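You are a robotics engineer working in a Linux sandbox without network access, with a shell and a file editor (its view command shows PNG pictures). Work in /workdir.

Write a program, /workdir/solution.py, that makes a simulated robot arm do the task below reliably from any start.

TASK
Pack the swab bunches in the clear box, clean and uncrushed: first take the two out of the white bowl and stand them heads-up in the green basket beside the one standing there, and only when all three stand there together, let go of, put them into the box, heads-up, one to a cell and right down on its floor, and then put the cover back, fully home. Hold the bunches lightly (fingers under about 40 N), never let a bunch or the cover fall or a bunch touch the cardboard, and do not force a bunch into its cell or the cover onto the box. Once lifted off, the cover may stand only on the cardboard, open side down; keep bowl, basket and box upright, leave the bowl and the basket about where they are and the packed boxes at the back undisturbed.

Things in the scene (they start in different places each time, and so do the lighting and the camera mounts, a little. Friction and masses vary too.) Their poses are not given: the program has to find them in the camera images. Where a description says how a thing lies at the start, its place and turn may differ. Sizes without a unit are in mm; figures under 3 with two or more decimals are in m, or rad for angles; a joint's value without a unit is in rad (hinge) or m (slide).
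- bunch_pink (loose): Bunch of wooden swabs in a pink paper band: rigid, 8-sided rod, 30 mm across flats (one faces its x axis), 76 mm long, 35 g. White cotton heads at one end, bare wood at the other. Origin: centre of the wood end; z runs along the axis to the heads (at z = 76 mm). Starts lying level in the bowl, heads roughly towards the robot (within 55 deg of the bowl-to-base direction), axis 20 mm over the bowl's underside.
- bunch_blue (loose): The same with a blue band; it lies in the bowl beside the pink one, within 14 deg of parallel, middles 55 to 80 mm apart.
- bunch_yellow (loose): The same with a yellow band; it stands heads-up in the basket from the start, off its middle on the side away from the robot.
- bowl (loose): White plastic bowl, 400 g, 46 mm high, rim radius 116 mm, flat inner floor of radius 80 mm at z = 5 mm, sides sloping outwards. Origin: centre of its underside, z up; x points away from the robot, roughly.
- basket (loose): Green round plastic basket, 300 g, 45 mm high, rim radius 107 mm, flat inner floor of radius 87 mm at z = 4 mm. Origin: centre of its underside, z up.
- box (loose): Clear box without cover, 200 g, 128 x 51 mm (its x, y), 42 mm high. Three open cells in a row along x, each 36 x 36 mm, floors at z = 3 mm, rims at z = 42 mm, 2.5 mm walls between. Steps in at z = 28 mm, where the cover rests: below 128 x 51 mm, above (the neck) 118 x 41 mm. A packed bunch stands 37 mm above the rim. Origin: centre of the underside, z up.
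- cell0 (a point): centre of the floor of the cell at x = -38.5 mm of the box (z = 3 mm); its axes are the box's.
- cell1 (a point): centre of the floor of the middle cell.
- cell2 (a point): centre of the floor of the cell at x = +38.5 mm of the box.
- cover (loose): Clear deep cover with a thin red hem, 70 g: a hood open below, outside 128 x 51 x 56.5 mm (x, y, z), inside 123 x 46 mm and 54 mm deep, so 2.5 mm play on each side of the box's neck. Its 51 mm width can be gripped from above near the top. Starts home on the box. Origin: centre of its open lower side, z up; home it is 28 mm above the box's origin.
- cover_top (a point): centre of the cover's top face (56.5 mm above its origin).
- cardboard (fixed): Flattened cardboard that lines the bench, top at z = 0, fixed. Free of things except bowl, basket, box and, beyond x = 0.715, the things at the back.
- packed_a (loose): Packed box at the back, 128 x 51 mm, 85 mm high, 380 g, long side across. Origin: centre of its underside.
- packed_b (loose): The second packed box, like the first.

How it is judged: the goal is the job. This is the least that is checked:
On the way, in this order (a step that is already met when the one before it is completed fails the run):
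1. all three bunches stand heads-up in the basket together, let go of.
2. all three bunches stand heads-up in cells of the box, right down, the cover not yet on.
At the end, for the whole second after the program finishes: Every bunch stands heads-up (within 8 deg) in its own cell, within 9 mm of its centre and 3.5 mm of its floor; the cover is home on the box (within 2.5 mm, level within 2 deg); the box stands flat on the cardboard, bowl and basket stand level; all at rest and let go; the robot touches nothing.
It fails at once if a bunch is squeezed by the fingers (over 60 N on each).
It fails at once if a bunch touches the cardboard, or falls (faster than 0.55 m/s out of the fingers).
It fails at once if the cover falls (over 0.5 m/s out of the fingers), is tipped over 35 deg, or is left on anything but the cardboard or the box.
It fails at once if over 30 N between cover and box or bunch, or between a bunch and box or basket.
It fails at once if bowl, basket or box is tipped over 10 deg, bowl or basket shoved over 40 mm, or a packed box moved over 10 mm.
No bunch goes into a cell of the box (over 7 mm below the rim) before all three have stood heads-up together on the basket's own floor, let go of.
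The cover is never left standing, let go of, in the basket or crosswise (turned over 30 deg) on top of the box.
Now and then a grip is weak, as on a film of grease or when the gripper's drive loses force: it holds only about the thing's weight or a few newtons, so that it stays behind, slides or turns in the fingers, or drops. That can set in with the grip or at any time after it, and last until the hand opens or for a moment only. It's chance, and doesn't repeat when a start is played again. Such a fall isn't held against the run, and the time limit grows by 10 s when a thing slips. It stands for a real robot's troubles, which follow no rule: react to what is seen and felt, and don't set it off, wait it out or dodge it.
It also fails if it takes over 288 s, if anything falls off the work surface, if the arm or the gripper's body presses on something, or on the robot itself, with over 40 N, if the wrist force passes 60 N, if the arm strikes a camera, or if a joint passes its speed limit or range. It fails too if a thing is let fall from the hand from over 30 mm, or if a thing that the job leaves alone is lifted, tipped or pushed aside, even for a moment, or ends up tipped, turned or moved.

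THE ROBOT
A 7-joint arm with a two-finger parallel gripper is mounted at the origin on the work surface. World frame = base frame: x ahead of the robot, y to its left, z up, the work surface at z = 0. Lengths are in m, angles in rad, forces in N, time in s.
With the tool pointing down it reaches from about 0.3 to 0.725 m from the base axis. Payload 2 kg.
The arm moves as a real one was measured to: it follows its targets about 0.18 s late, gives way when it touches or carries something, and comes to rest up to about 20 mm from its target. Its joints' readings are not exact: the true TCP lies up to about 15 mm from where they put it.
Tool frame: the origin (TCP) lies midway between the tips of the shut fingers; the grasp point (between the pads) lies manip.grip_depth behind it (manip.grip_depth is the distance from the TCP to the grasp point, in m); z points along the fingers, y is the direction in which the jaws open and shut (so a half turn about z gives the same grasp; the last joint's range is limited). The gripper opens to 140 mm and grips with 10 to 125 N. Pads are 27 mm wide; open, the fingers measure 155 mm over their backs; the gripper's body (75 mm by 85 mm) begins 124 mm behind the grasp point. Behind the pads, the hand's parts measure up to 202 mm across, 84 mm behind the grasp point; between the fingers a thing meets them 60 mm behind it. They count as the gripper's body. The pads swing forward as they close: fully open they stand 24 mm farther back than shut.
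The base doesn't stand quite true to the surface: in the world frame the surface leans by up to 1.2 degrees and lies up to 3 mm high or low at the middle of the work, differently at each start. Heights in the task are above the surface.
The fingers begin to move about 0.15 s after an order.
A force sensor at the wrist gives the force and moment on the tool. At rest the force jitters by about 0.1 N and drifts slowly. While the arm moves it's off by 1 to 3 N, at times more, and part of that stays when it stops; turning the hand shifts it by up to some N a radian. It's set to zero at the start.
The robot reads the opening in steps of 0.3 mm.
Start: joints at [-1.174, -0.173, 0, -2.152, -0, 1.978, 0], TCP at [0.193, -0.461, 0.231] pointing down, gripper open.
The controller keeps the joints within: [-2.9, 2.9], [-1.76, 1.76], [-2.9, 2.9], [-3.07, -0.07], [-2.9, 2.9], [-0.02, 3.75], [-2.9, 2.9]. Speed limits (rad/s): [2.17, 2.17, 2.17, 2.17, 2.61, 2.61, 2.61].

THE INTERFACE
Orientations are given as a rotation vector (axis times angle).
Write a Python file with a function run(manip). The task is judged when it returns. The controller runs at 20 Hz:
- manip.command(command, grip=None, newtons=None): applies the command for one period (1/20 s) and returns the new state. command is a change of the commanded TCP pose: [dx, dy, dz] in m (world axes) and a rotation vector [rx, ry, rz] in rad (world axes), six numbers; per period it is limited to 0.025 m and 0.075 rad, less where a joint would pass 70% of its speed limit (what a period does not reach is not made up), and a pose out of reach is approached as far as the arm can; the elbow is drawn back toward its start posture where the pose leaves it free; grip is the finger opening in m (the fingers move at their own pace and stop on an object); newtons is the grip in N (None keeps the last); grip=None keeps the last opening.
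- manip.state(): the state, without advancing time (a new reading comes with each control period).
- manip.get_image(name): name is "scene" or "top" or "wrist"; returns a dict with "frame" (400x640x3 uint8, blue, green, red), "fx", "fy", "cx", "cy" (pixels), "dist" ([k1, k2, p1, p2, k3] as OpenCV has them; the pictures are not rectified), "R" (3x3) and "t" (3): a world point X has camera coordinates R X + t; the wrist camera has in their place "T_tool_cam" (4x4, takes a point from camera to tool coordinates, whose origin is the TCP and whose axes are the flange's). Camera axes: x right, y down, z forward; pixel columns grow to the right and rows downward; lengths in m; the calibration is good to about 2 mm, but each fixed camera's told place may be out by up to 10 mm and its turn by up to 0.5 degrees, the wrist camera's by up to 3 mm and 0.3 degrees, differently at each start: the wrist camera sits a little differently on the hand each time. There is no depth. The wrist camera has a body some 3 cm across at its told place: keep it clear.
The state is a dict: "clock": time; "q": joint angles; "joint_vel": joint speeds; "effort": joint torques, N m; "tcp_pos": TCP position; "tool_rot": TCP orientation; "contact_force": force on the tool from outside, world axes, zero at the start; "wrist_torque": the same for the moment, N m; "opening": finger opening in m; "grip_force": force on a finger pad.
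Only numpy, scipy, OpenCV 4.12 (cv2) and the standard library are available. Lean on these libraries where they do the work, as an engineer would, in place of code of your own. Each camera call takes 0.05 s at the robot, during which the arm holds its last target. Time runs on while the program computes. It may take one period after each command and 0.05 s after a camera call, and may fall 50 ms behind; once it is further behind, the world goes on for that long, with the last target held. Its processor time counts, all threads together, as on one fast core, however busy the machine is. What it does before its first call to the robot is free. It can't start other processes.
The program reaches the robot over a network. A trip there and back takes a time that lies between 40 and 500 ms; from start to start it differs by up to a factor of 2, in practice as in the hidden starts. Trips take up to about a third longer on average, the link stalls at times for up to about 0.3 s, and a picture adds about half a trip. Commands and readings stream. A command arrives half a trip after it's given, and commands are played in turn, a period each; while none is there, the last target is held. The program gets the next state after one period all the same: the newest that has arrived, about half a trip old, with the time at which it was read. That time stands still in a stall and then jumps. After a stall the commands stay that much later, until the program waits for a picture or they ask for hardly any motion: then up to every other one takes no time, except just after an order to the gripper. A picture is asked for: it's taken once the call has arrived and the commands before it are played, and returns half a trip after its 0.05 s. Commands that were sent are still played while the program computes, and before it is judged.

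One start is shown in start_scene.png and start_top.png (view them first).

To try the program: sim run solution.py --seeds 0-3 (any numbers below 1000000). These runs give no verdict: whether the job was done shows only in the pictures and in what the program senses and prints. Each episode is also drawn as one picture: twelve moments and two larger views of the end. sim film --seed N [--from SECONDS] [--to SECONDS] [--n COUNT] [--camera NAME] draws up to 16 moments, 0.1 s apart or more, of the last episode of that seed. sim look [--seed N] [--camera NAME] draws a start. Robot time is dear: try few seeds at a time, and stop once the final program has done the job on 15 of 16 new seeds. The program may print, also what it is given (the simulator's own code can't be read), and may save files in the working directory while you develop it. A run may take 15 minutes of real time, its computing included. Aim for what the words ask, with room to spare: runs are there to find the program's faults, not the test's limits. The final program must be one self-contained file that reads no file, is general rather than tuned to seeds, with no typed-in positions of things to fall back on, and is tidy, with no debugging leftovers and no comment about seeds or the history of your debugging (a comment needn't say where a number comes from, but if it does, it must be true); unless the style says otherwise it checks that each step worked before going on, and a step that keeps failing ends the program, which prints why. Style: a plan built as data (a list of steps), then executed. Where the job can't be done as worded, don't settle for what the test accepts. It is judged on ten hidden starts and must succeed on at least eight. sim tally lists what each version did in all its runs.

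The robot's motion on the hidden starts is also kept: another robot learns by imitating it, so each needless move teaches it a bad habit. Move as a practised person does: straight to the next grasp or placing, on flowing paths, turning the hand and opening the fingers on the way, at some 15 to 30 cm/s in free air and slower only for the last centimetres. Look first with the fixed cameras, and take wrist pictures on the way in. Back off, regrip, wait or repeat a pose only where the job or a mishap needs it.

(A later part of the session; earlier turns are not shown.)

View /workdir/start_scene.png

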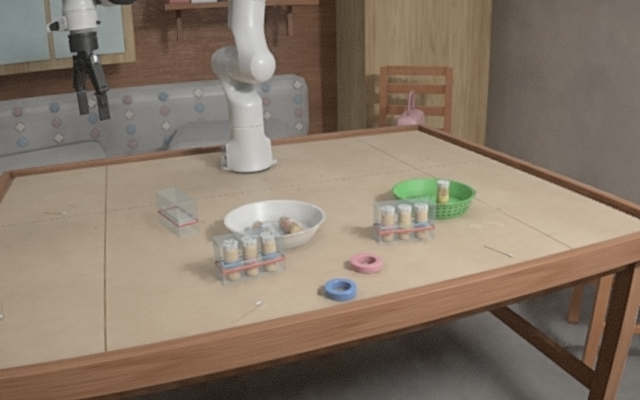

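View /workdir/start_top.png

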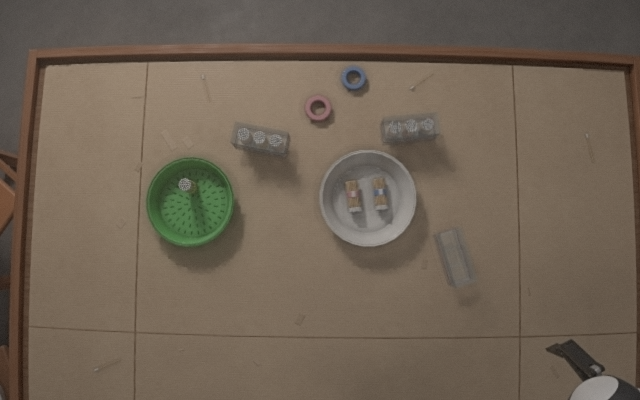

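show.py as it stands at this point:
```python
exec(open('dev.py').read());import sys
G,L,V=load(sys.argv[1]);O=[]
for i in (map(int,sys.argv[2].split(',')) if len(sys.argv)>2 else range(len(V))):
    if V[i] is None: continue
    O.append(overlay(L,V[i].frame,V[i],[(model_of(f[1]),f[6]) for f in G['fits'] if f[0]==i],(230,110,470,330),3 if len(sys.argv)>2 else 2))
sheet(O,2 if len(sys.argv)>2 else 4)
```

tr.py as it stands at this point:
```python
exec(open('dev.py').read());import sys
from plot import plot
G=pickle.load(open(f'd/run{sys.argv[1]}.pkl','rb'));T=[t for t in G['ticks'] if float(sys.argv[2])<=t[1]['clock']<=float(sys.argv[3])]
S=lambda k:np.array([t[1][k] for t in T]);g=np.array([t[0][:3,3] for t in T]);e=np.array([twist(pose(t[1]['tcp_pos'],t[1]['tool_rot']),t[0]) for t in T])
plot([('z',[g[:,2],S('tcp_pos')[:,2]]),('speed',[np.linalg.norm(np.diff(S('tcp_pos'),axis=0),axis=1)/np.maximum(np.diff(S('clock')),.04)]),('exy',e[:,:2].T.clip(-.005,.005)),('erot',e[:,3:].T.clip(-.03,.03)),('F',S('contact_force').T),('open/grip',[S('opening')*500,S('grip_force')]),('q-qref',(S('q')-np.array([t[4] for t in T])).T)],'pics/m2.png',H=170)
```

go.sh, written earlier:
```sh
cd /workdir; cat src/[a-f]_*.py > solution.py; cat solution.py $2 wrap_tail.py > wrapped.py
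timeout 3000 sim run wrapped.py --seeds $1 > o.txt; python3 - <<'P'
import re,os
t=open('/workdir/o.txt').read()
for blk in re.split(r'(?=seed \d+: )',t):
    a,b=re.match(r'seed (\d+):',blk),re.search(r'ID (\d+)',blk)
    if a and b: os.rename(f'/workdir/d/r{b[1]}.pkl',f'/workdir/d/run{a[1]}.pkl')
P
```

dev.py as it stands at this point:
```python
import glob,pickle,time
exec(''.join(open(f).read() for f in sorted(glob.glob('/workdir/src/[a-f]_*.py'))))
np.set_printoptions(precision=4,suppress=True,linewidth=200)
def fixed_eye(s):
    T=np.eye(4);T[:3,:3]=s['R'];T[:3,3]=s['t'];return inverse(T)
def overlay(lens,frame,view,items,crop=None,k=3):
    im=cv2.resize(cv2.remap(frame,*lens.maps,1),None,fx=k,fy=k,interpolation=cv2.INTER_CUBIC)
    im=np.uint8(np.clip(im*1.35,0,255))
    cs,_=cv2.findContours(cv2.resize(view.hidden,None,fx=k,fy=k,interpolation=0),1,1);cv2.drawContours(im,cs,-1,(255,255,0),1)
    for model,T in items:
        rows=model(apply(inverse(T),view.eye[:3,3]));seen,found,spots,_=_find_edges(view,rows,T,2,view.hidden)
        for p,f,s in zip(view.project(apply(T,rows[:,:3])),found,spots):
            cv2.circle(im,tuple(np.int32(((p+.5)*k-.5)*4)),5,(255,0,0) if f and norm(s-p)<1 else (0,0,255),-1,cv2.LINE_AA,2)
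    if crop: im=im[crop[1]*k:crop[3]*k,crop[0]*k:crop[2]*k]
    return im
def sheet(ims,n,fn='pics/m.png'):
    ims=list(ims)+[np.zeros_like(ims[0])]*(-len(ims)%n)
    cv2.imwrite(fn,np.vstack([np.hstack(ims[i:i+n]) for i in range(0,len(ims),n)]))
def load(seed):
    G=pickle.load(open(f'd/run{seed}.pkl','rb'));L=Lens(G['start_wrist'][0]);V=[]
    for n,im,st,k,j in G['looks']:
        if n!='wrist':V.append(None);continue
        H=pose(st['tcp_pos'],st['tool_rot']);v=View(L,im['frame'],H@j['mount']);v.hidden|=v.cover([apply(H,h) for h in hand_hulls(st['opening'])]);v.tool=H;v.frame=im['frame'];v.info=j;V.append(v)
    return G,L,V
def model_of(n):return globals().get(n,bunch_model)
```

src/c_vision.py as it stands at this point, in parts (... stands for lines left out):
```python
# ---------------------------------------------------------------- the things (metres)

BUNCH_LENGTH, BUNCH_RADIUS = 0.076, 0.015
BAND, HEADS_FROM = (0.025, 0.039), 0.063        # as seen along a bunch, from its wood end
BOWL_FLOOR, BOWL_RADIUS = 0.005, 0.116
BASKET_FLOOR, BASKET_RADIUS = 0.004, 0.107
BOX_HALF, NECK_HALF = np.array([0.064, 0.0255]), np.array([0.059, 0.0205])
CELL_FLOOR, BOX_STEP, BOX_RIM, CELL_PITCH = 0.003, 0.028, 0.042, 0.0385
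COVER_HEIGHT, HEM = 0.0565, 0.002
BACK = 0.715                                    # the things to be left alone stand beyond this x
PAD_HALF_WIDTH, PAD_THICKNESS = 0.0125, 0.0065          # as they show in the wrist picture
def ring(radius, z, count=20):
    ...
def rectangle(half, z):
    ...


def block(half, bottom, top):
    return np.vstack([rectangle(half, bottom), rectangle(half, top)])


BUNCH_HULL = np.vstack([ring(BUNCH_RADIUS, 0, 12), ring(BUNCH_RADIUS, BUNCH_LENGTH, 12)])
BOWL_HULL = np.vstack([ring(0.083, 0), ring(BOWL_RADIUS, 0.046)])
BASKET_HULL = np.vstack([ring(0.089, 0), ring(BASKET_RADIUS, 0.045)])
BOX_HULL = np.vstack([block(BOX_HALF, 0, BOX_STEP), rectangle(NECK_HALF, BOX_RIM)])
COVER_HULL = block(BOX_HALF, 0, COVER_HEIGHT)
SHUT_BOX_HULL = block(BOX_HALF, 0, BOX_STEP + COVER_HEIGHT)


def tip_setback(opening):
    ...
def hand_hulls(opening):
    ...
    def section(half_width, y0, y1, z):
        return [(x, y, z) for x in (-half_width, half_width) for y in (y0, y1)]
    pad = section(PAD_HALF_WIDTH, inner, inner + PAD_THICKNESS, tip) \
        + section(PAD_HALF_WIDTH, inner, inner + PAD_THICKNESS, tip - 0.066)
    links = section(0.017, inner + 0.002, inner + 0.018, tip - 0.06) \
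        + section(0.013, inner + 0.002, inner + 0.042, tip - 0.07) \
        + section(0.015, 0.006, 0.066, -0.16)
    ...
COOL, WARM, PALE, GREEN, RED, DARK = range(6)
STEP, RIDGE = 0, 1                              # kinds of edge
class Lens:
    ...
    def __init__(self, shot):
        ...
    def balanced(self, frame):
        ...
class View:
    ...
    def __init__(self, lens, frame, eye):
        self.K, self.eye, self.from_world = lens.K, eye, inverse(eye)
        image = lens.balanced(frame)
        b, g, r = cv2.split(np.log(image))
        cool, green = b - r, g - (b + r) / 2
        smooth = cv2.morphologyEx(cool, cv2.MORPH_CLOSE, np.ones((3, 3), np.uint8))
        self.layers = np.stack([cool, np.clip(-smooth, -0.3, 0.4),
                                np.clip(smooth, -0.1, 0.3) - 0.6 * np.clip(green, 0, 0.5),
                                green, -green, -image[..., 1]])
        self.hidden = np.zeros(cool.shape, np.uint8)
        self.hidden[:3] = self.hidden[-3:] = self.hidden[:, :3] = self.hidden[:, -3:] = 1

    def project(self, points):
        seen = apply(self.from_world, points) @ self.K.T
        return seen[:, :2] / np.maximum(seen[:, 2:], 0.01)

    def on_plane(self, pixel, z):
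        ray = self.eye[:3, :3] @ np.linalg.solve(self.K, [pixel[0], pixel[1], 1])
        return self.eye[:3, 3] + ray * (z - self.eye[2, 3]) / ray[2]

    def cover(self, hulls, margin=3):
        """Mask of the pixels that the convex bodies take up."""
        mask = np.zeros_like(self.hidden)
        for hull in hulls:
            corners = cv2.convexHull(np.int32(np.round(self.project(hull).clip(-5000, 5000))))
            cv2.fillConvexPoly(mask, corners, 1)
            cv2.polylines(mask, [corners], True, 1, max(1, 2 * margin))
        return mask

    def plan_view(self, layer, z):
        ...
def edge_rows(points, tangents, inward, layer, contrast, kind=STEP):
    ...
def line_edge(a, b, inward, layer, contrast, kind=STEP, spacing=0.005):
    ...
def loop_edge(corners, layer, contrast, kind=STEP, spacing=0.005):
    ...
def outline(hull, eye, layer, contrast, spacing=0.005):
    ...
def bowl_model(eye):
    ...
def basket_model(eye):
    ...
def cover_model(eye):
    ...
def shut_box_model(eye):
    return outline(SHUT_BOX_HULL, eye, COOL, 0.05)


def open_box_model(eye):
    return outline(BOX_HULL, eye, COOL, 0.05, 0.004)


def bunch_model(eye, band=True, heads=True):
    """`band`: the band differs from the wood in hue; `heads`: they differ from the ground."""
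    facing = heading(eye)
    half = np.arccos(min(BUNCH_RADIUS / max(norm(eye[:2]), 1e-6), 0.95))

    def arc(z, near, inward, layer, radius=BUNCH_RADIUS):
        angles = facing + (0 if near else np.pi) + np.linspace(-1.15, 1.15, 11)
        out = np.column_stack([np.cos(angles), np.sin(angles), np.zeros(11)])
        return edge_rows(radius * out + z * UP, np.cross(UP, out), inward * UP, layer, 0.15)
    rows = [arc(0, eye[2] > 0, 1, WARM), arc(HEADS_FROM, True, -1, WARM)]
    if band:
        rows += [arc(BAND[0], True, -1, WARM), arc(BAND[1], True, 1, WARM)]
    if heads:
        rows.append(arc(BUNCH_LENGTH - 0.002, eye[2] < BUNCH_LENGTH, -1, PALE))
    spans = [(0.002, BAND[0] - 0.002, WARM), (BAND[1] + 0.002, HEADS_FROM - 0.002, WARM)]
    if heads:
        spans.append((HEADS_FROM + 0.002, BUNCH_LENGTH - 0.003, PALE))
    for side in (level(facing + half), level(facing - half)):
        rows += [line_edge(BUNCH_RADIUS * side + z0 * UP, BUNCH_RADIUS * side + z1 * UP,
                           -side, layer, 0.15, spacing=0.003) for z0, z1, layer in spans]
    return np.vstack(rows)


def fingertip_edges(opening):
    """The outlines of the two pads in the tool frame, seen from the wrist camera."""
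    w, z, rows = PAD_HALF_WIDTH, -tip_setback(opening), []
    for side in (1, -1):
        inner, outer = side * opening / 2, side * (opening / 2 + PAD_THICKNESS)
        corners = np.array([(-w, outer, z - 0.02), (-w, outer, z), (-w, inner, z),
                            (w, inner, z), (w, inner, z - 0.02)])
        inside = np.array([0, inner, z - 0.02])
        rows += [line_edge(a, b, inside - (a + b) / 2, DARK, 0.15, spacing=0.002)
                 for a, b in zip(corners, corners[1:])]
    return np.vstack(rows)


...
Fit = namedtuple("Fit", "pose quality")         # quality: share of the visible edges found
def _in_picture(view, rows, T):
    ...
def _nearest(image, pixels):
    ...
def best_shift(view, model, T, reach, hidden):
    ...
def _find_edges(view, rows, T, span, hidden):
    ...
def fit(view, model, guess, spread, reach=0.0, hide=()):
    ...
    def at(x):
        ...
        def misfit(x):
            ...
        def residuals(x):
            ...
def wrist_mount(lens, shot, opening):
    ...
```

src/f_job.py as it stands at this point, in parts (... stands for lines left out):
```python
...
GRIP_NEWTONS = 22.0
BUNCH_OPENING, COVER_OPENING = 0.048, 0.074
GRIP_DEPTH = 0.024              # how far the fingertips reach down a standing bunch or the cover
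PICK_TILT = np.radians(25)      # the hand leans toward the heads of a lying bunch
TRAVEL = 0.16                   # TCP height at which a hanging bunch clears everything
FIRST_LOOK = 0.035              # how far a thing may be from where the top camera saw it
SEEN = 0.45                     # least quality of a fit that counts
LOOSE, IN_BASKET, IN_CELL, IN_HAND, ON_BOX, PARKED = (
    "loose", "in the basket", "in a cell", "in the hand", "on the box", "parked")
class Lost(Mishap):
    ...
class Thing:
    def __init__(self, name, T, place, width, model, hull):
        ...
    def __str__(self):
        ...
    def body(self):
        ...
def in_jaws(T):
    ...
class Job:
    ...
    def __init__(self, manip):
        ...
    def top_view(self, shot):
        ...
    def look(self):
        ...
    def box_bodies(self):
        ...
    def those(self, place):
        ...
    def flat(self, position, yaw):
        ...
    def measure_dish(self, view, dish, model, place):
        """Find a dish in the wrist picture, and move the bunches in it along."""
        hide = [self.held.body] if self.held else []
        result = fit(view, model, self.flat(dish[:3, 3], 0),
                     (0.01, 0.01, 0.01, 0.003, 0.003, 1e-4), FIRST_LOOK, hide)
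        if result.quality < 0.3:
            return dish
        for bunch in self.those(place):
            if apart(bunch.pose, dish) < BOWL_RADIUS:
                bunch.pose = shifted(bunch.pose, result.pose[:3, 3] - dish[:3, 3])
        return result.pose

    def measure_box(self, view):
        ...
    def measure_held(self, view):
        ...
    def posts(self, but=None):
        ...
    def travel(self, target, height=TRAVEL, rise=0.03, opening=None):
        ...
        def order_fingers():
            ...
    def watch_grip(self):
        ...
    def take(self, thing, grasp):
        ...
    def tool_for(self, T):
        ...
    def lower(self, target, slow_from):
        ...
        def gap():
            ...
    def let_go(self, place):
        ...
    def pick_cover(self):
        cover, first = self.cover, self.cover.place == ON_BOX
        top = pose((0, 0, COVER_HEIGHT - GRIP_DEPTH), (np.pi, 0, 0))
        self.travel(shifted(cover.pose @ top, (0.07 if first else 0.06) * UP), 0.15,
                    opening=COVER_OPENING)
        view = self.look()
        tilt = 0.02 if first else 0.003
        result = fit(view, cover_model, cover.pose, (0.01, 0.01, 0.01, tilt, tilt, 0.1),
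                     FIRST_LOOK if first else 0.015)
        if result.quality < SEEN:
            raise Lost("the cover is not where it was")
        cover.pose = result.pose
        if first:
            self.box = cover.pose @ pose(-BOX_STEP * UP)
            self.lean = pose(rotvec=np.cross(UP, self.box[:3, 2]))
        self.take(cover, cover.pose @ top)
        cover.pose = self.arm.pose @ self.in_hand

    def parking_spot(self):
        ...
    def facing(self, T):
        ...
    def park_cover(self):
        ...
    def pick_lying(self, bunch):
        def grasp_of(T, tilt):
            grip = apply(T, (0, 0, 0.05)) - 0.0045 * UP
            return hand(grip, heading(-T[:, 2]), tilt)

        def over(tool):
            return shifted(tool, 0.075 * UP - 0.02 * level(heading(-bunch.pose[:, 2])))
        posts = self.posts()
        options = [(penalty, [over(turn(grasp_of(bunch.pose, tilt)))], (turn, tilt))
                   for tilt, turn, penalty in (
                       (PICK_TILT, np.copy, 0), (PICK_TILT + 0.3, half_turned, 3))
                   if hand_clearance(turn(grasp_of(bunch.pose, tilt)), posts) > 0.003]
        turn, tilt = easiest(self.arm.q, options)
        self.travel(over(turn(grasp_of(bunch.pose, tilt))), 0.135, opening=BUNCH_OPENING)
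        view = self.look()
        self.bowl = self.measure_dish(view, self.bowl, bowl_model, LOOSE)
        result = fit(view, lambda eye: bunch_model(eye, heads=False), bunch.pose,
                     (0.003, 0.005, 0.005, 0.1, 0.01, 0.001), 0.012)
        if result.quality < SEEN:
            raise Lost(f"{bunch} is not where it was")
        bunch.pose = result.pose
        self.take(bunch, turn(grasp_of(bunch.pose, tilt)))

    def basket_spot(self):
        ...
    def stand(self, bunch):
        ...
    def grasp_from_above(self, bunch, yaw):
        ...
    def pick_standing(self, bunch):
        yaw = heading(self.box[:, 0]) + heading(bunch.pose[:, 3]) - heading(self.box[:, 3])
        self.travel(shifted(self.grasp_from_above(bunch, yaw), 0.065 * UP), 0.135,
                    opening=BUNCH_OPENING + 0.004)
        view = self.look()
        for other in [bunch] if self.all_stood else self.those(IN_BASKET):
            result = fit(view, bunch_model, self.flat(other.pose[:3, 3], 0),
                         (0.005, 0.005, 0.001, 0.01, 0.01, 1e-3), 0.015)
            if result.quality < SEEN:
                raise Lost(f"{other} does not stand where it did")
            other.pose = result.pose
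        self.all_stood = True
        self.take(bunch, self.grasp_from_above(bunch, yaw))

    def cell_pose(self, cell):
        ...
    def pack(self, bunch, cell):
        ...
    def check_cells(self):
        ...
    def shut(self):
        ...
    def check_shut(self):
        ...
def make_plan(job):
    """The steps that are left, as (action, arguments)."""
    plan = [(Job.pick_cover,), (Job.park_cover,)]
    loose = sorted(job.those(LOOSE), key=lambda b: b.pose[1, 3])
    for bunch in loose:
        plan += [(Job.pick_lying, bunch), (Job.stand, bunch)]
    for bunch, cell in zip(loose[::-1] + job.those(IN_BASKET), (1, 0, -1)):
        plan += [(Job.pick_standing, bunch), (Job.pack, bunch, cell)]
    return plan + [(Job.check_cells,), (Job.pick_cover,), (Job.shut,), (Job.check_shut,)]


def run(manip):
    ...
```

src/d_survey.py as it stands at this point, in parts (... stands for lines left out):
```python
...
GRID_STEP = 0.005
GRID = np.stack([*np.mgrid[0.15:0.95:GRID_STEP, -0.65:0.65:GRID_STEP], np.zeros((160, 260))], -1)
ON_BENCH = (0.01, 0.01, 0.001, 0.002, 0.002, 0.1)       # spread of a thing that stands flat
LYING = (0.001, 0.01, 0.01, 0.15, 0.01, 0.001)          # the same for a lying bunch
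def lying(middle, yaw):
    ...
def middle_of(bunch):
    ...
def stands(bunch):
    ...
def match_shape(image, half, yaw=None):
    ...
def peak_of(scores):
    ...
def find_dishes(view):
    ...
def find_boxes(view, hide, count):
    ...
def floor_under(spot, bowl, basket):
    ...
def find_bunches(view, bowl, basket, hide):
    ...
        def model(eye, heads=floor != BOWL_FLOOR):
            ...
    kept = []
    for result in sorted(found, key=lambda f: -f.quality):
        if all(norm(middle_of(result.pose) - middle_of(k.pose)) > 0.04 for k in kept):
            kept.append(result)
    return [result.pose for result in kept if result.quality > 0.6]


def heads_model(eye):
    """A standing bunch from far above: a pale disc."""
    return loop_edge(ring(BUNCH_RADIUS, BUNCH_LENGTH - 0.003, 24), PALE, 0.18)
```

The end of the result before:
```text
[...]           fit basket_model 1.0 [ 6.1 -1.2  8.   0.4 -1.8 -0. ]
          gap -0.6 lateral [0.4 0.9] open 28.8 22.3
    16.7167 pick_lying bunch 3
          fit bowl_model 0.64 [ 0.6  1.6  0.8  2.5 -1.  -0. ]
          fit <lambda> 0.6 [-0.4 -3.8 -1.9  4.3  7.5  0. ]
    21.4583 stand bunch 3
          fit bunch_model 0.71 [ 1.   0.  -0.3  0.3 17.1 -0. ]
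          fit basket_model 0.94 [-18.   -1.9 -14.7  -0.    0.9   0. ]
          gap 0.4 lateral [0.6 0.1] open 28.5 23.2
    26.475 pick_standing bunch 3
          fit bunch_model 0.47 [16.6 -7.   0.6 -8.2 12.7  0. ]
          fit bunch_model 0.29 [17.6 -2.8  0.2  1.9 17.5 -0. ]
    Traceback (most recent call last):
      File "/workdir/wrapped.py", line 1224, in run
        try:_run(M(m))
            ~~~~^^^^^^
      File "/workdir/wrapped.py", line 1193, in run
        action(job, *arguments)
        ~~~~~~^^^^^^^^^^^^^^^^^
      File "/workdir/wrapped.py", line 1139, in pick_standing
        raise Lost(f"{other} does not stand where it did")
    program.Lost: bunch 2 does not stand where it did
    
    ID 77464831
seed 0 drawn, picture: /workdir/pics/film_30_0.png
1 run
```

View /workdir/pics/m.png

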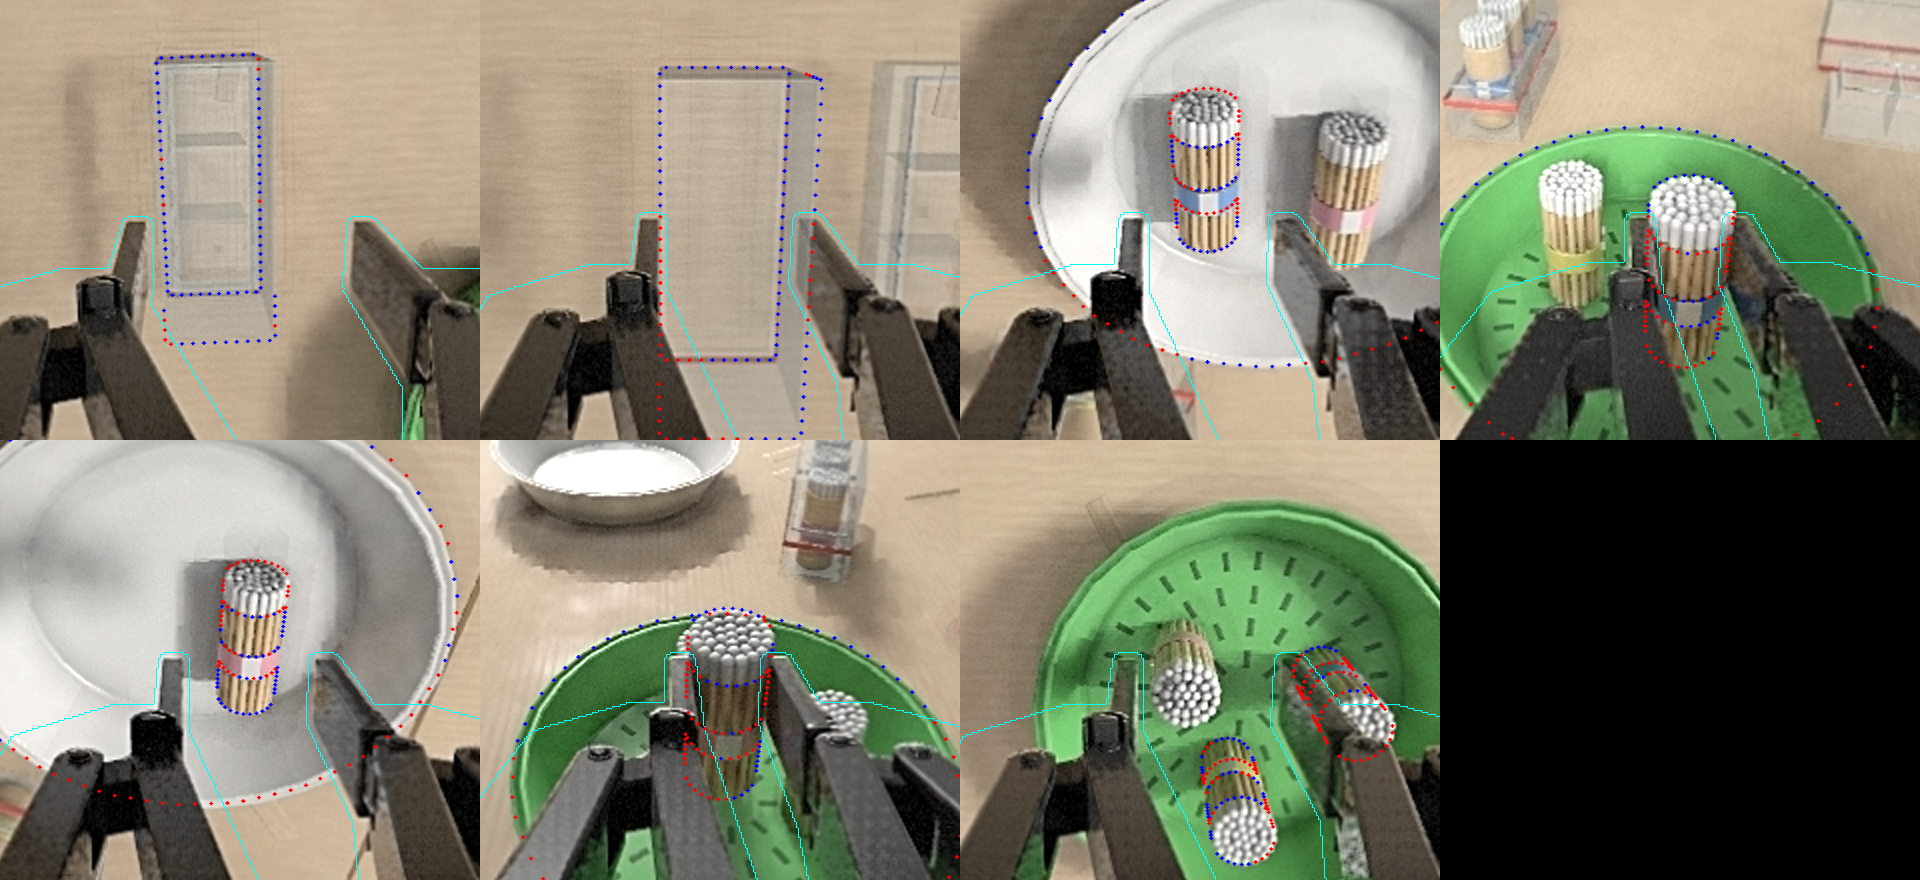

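```bash
cd /workdir; cat > t4.py <<'E'
exec(open('dev.py').read())
G,L,V=load(0);O=[]
for i,c in ((2,(310,140,400,260)),(4,(310,155,400,275)),(3,(310,185,400,305)),(5,(310,185,400,305)),(6,(310,205,400,325))):
    fs=[(bunch_model,f[6]) for f in G['fits'] if f[0]==i and f[1] in('bunch_model','<lambda>')]
    g=lambda x:cv2.cvtColor(cv2.resize(np.uint8(np.clip(x[c[1]:c[3],c[0]:c[2]],0,255)),None,fx=4,fy=4,interpolation=cv2.INTER_CUBIC),8)
    O.append(np.vstack([overlay(L,V[i].frame,V[i],fs,c,4),g(V[i].layers[WARM]*350+110),g(V[i].layers[PALE]*350+120)]))
sheet(O,5)
E
python3 t4.py
```

View /workdir/pics/m.png

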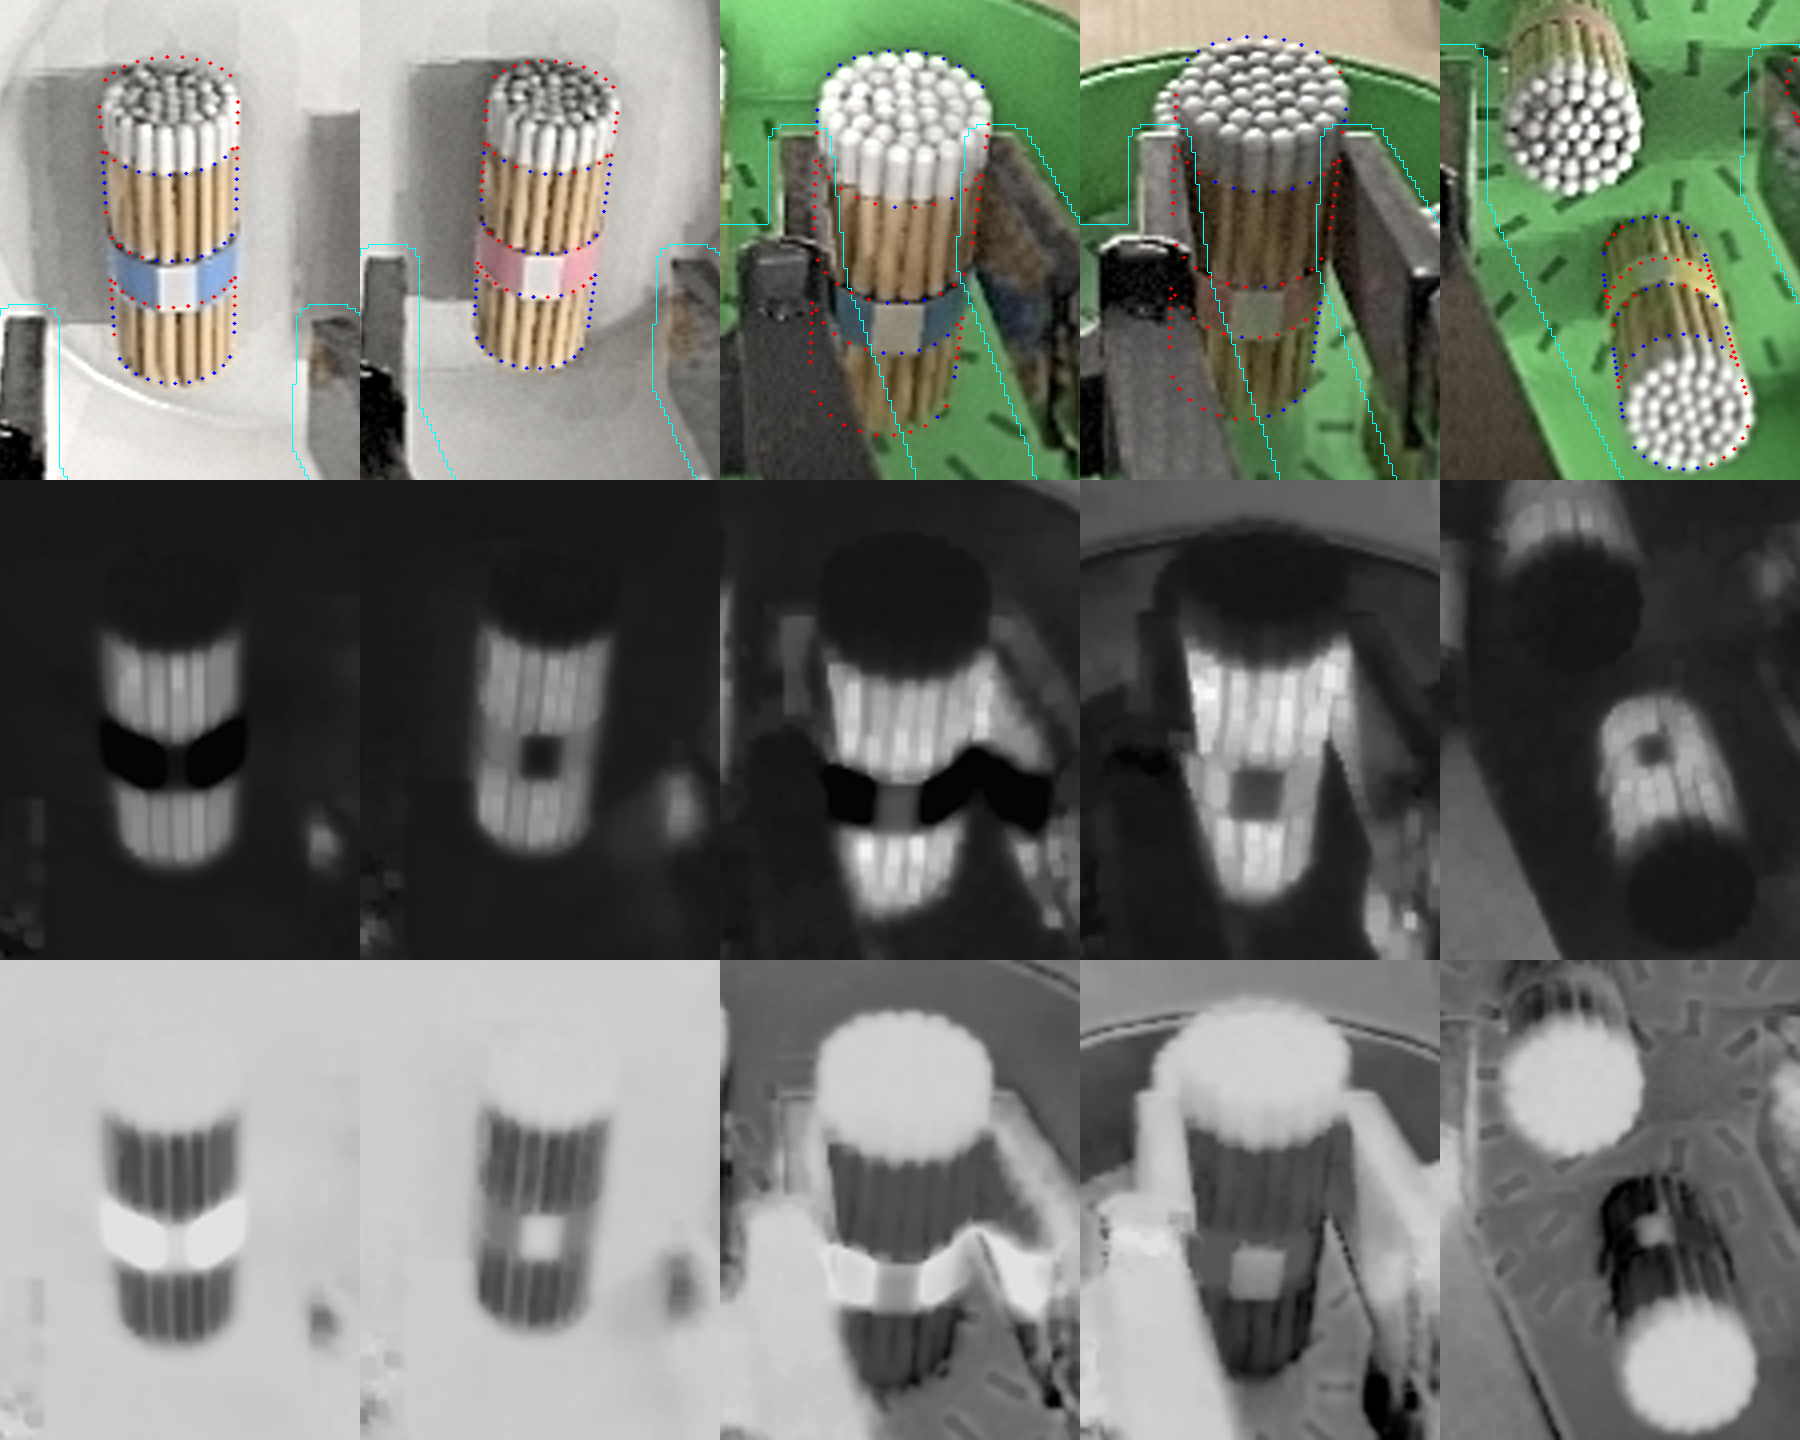

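```bash
cd /workdir; python3 - <<'E'
s=open('src/c_vision.py').read()
s=s.replace("BAND, HEADS_FROM = (0.025, 0.039), 0.063        # as seen along a bunch, from its wood end","BAND, HEADS_FROM = (0.024, 0.0385), 0.063       # as seen along a bunch, from its wood end\nTAPER = (0.0138, 0.015)                         # its radius as seen, at the wood and the heads")
s=s.replace("np.clip(-smooth, -0.3, 0.4),","np.clip(-smooth + 2 * green.clip(None, 0), -0.3, 0.4),")
a=s.index("def bunch_model");b=s.index("def fingertip_edges")
s=s[:a]+'''def bunch_model(eye, heads=True):
    """`heads` is False where they are as white as the ground behind them."""
    facing = heading(eye)
    half = np.arccos(min(BUNCH_RADIUS / max(norm(eye[:2]), 1e-6), 0.95))

    def on_skin(direction, z):
        return np.interp(z, (0, BUNCH_LENGTH), TAPER) * direction + z * UP

    def arc(z, near, inward, layer):
        angles = facing + (0 if near else np.pi) + np.linspace(-1.15, 1.15, 11)
        out = np.column_stack([np.cos(angles), np.sin(angles), np.zeros(11)])
        return edge_rows(on_skin(out, z), np.cross(UP, out), inward * UP, layer, 0.12)
    rows = [arc(0, eye[2] > 0, 1, WARM), arc(BAND[0], True, -1, WARM),
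            arc(BAND[1], True, 1, WARM), arc(HEADS_FROM, True, -1, WARM)]
    spans = [(0.002, BAND[0] - 0.002, WARM), (BAND[1] + 0.002, HEADS_FROM - 0.002, WARM)]
    if heads:
        rows.append(arc(BUNCH_LENGTH - 0.002, eye[2] < BUNCH_LENGTH, -1, PALE))
        spans.append((HEADS_FROM + 0.002, BUNCH_LENGTH - 0.003, PALE))
    for side in (level(facing + half), level(facing - half)):
        rows += [line_edge(on_skin(side, z0), on_skin(side, z1), -side, layer, 0.12, spacing=0.003)
                 for z0, z1, layer in spans]
    return np.vstack(rows)


'''+s[b:]
s=s.replace("section(0.015, 0.006, 0.066, -0.16)","section(0.015, 0.0075, 0.066, -0.16)").replace("def cover(self, hulls, margin=3)","def cover(self, hulls, margin=2)")
open('src/c_vision.py','w').write(s)
s=open('src/f_job.py').read()
s=s.replace("""        view = self.look()
        for other in""","""        view = self.look()
        self.basket = self.measure_dish(view, self.basket, basket_model, IN_BASKET)
        for other in""").replace("(0.005, 0.005, 0.001, 0.01, 0.01, 1e-3), 0.015)","(0.005, 0.005, 0.001, 0.005, 0.005, 1e-3), 0.012)")
s=s.replace("zip(loose[::-1] + job.those(IN_BASKET)","zip(job.those(IN_BASKET) + loose")
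open('src/f_job.py','w').write(s)
E
bash go.sh 0; cat o.txt; python3 show.py 0;python3 tr.py 0 0 100
```

View /workdir/pics/m.png

```text
seed 0: ran (31.04 s, 0.35 s of it while the program computed)
  peaks (forces smoothed over 0.04 s; joint_speed as a share of its limit): {'wrist_N': 4.76, 'joint_speed': 0.58}
  printed:
    0.0 pick_cover
          fit cover_model 0.91 [-2.6 -9.3  3.5 -7.6 -9.2 34.6]
    4.1333 park_cover
          fit cover_model 0.98 [ -0.5  -0.3  -0.2   0.8 -11.6  -0.2]
          gap -1.4 lateral [-0.8 -1.4] open 50.0 23.1
    6.8417 pick_lying bunch 2
          fit bowl_model 0.8 [-1.9 -5.9 10.5  2.6 -1.6 -0. ]
          fit <lambda> 0.6 [ -3.7  -7.3   3.5 -69.5  10.   -0. ]
    12.0083 stand bunch 2
          fit bunch_model 0.73 [ 3.4 -0.2 -2.7  0.  34.1 -0. ]
          fit basket_model 0.95 [ 6.2 -1.   7.9  0.8 -0.3 -0. ]
          gap 1.1 lateral [0.4 1.3] open 28.5 22.1
    16.6667 pick_lying bunch 1
          fit bowl_model 0.68 [ 0.1  0.6 -0.6  3.3 -1.  -0. ]
          fit <lambda> 0.82 [ -5.   -4.4   2.7 -19.2  10.3  -0. ]
    21.4083 stand bunch 1
          fit bunch_model 0.77 [ 4.   0.2 -3.2  1.2 14.1 -0. ]
          fit basket_model 0.94 [-18.5  -1.5 -15.2  -0.2   1.2   0. ]
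          gap 2.5 lateral [ 1.4 -0. ] open 28.1 21.6
    26.3667 pick_standing bunch 3
          fit basket_model 0.65 [ 10.3 -12.5   3.8   0.    0.1  -0. ]
          fit bunch_model 0.17 [-1.3  6.9  0.2  2.1 -1.3  0. ]
    Traceback (most recent call last):
      File "/workdir/wrapped.py", line 1227, in run
        try:_run(M(m))
            ~~~~^^^^^^
      File "/workdir/wrapped.py", line 1196, in run
        action(job, *arguments)
        ~~~~~~^^^^^^^^^^^^^^^^^
      File "/workdir/wrapped.py", line 1142, in pick_standing
        raise Lost(f"{other} does not stand where it did")
    program.Lost: bunch 1 does not stand where it did
    
    ID 77464831
seed 0 drawn, picture: /workdir/pics/film_31_0.png
1 run
```

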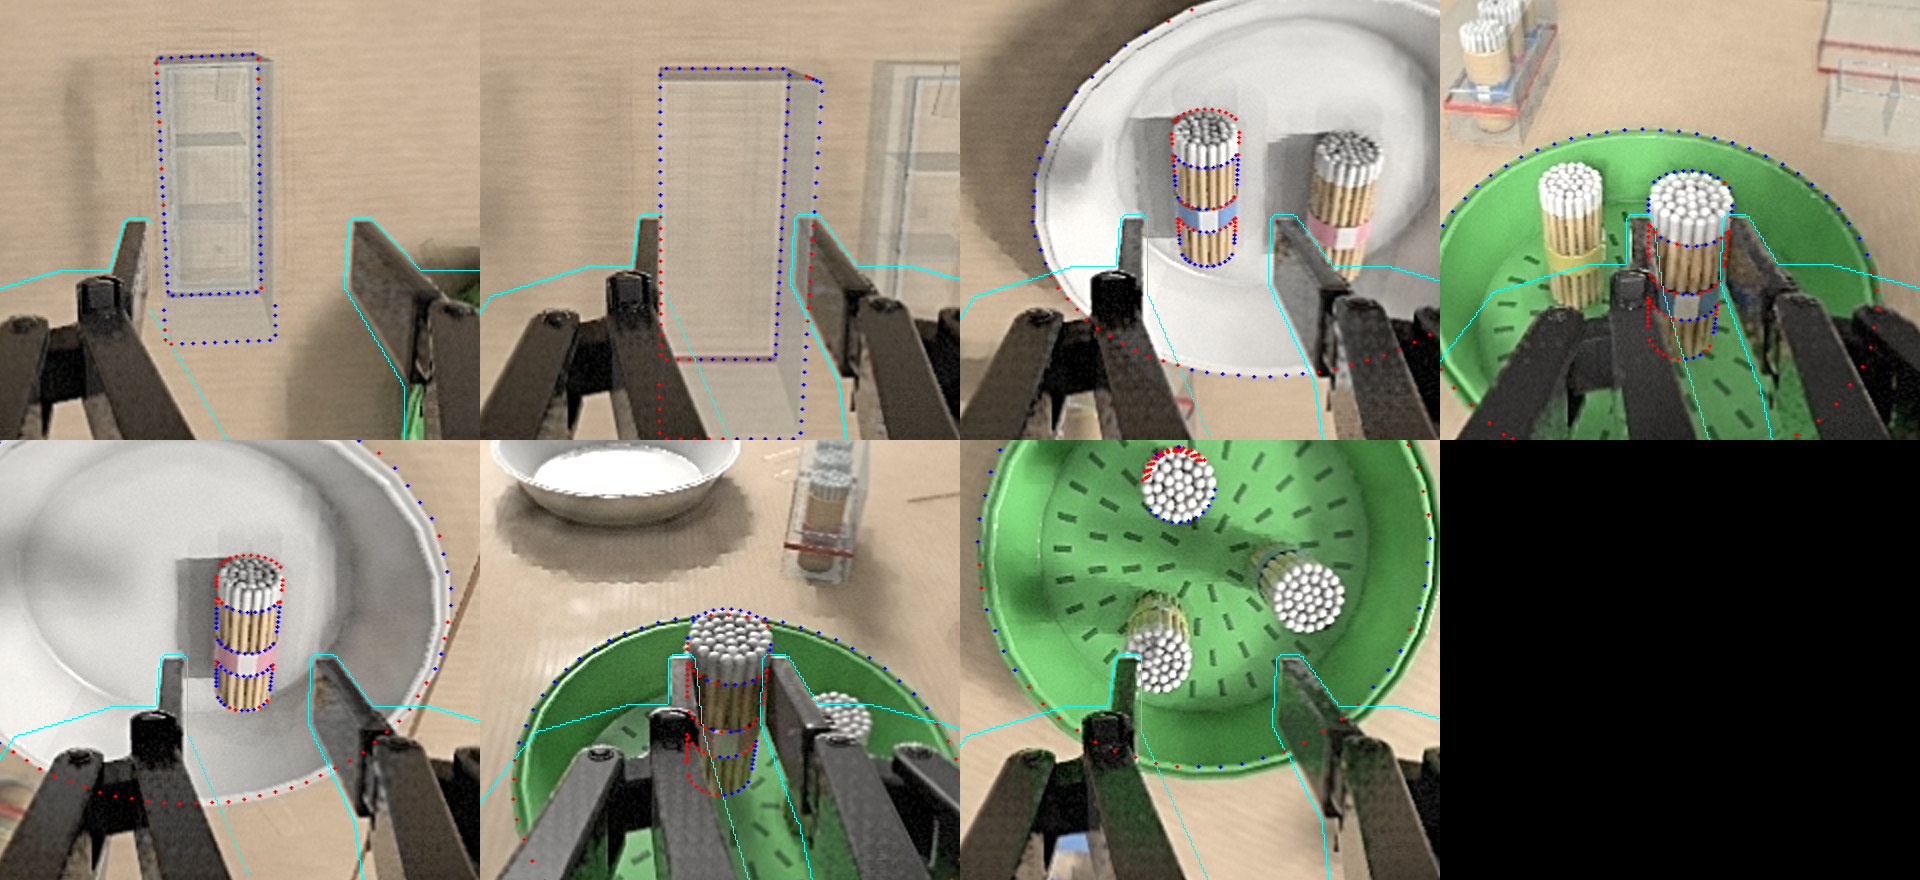

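```bash
cd /workdir; python3 - <<'E'
s=open('src/d_survey.py').read()
s=s[:s.index("def heads_model")]
open('src/d_survey.py','w').write(s)
s=open('src/c_vision.py').read()
s=s.replace("def fingertip_edges",'''def heads_model(eye):
    """A standing bunch from above: the pale outline of its heads."""
    return outline(HEADS_HULL, eye, PALE, 0.16)


def fingertip_edges''').replace("BOWL_HULL =","HEADS_HULL = np.vstack([ring(BUNCH_RADIUS, z, 24) for z in (HEADS_FROM, BUNCH_LENGTH - 0.002)])\nBOWL_HULL =",1)
open('src/c_vision.py','w').write(s)
s=open('src/f_job.py').read()
s=s.replace("fit(view, bunch_model, self.flat(other","fit(view, heads_model, self.flat(other").replace("(0.005, 0.005, 0.001, 0.005, 0.005, 1e-3), 0.012)","(0.005, 0.005, 5e-4, 1e-3, 1e-3, 1e-3), 0.018)").replace("(0.003, 0.005, 0.005, 0.1, 0.01, 0.001), 0.012)","(5e-4, 0.005, 0.005, 0.1, 0.005, 0.001), 0.012)").replace("(0.01, 0.01, 0.01, 0.003, 0.003, 1e-4)","(0.01, 0.01, 0.01, 0.008, 0.008, 1e-4)")
open('src/f_job.py','w').write(s)
E
bash go.sh 0; cat o.txt; python3 show.py 0;python3 tr.py 0 0 100
```

View /workdir/pics/m.png

```text
seed 0: ran (38.01 s, 1.13 s of it while the program computed)
  peaks (forces smoothed over 0.04 s; joint_speed as a share of its limit): {'wrist_N': 5.27, 'joint_speed': 0.57}
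  printed:
    0.0 pick_cover
          fit cover_model 0.87 [-2.5 -9.3  3.7 -5.5 -8.9 27. ]
    4.1083 park_cover
          fit cover_model 0.98 [-0.7 -0.4 -0.9  1.3 -8.1  0.5]
          gap -1.9 lateral [-0.8 -1.6] open 50.0 23.1
    6.825 pick_lying bunch 3
          fit bowl_model 0.93 [-1.6 -6.  10.1  9.4 -4.3  0. ]
          fit <lambda> 0.49 [ -0.1  -7.3   1.5 -67.6   1.8  -0. ]
    12.05 stand bunch 3
          fit bunch_model 0.59 [ 0.6 -0.1 -1.  -0.2 26.2  0. ]
          fit basket_model 1.0 [ 6.  -0.8  8.3  0.5 -3.  -0. ]
          gap -0.0 lateral [1.6 1.5] open 28.5 22.9
    16.8667 pick_lying bunch 1
          fit bowl_model 0.85 [ 0.6  1.5  0.9 15.  -7.2  0. ]
          fit <lambda> 0.65 [-0.1 -3.5 -0.1  2.8  2.3 -0. ]
    21.6167 stand bunch 1
          fit bunch_model 0.74 [ 0.6  0.1 -1.4  0.8 29.5 -0. ]
          fit basket_model 1.0 [-18.1  -2.9 -14.8  -0.5   6.2   0. ]
          gap 0.7 lateral [ 1.8 -0.3] open 28.5 22.3
    26.725 pick_standing bunch 2
          fit basket_model 0.7 [ 10.9 -11.6   2.6   0.3   0.3  -0. ]
          fit heads_model 1.0 [-1.8  3.8  0.3  0.  -0.  -0. ]
          fit heads_model 0.86 [ 2.2  3.6 -0.1  0.   0.   0. ]
          fit heads_model 0.89 [ 3.5  6.2 -0.   0.  -0.  -0. ]
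    31.6083 pack bunch 2 1
          fit bunch_model 0.43 [-1.8 -0.2  0.5  0.4 -3.8 -0. ]
          fit bunch_model 0.42 [ -3.   -1.1 -13.1   9.4 -27.7   0.1]
          fit bunch_model 0.46 [ -3.3  -1.3 -10.8  11.  -33.5   0.1]
          fit bunch_model 0.37 [ -1.3  -0.3 -10.    1.4 -18.3  -0. ]
          fit bunch_model 0.38 [-6.8 -0.6 -7.4  7.1 77.2 -0.2]
          fit open_box_model 0.75 [ 0.2 -1.3 -0.2 -0.  -0.   3.6]
          fit bunch_model 0.41 [-0.3 -0.1 -1.8  1.1 -6.5  0. ]
          fit bunch_model 0.38 [ -0.9  -0.3  -4.1   4.4 -11.3   0. ]
          fit bunch_model 0.38 [ -1.   -0.3  -0.7   5.  -13.2   0. ]
          fit bunch_model 0.38 [ -0.6  -0.2  -7.2   4.4 -10.8   0. ]
          fit bunch_model 0.4 [-3.9 -0.1 -0.4 -1.4 97.8  0. ]
          gap 17.4 lateral [-1.1  0.1] open 30.1 21.5
    Traceback (most recent call last):
      File "/workdir/wrapped.py", line 1228, in run
        try:_run(M(m))
            ~~~~^^^^^^
      File "/workdir/wrapped.py", line 1197, in run
        action(job, *arguments)
        ~~~~~~^^^^^^^^^^^^^^^^^
      File "/workdir/wrapped.py", line 1158, in pack
        raise Mishap(f"{bunch} does not go down into its cell")
    program.Mishap: bunch 2 does not go down into its cell
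    
    ID 77464831
seed 0 drawn, picture: /workdir/pics/film_32_0.png
1 run
```

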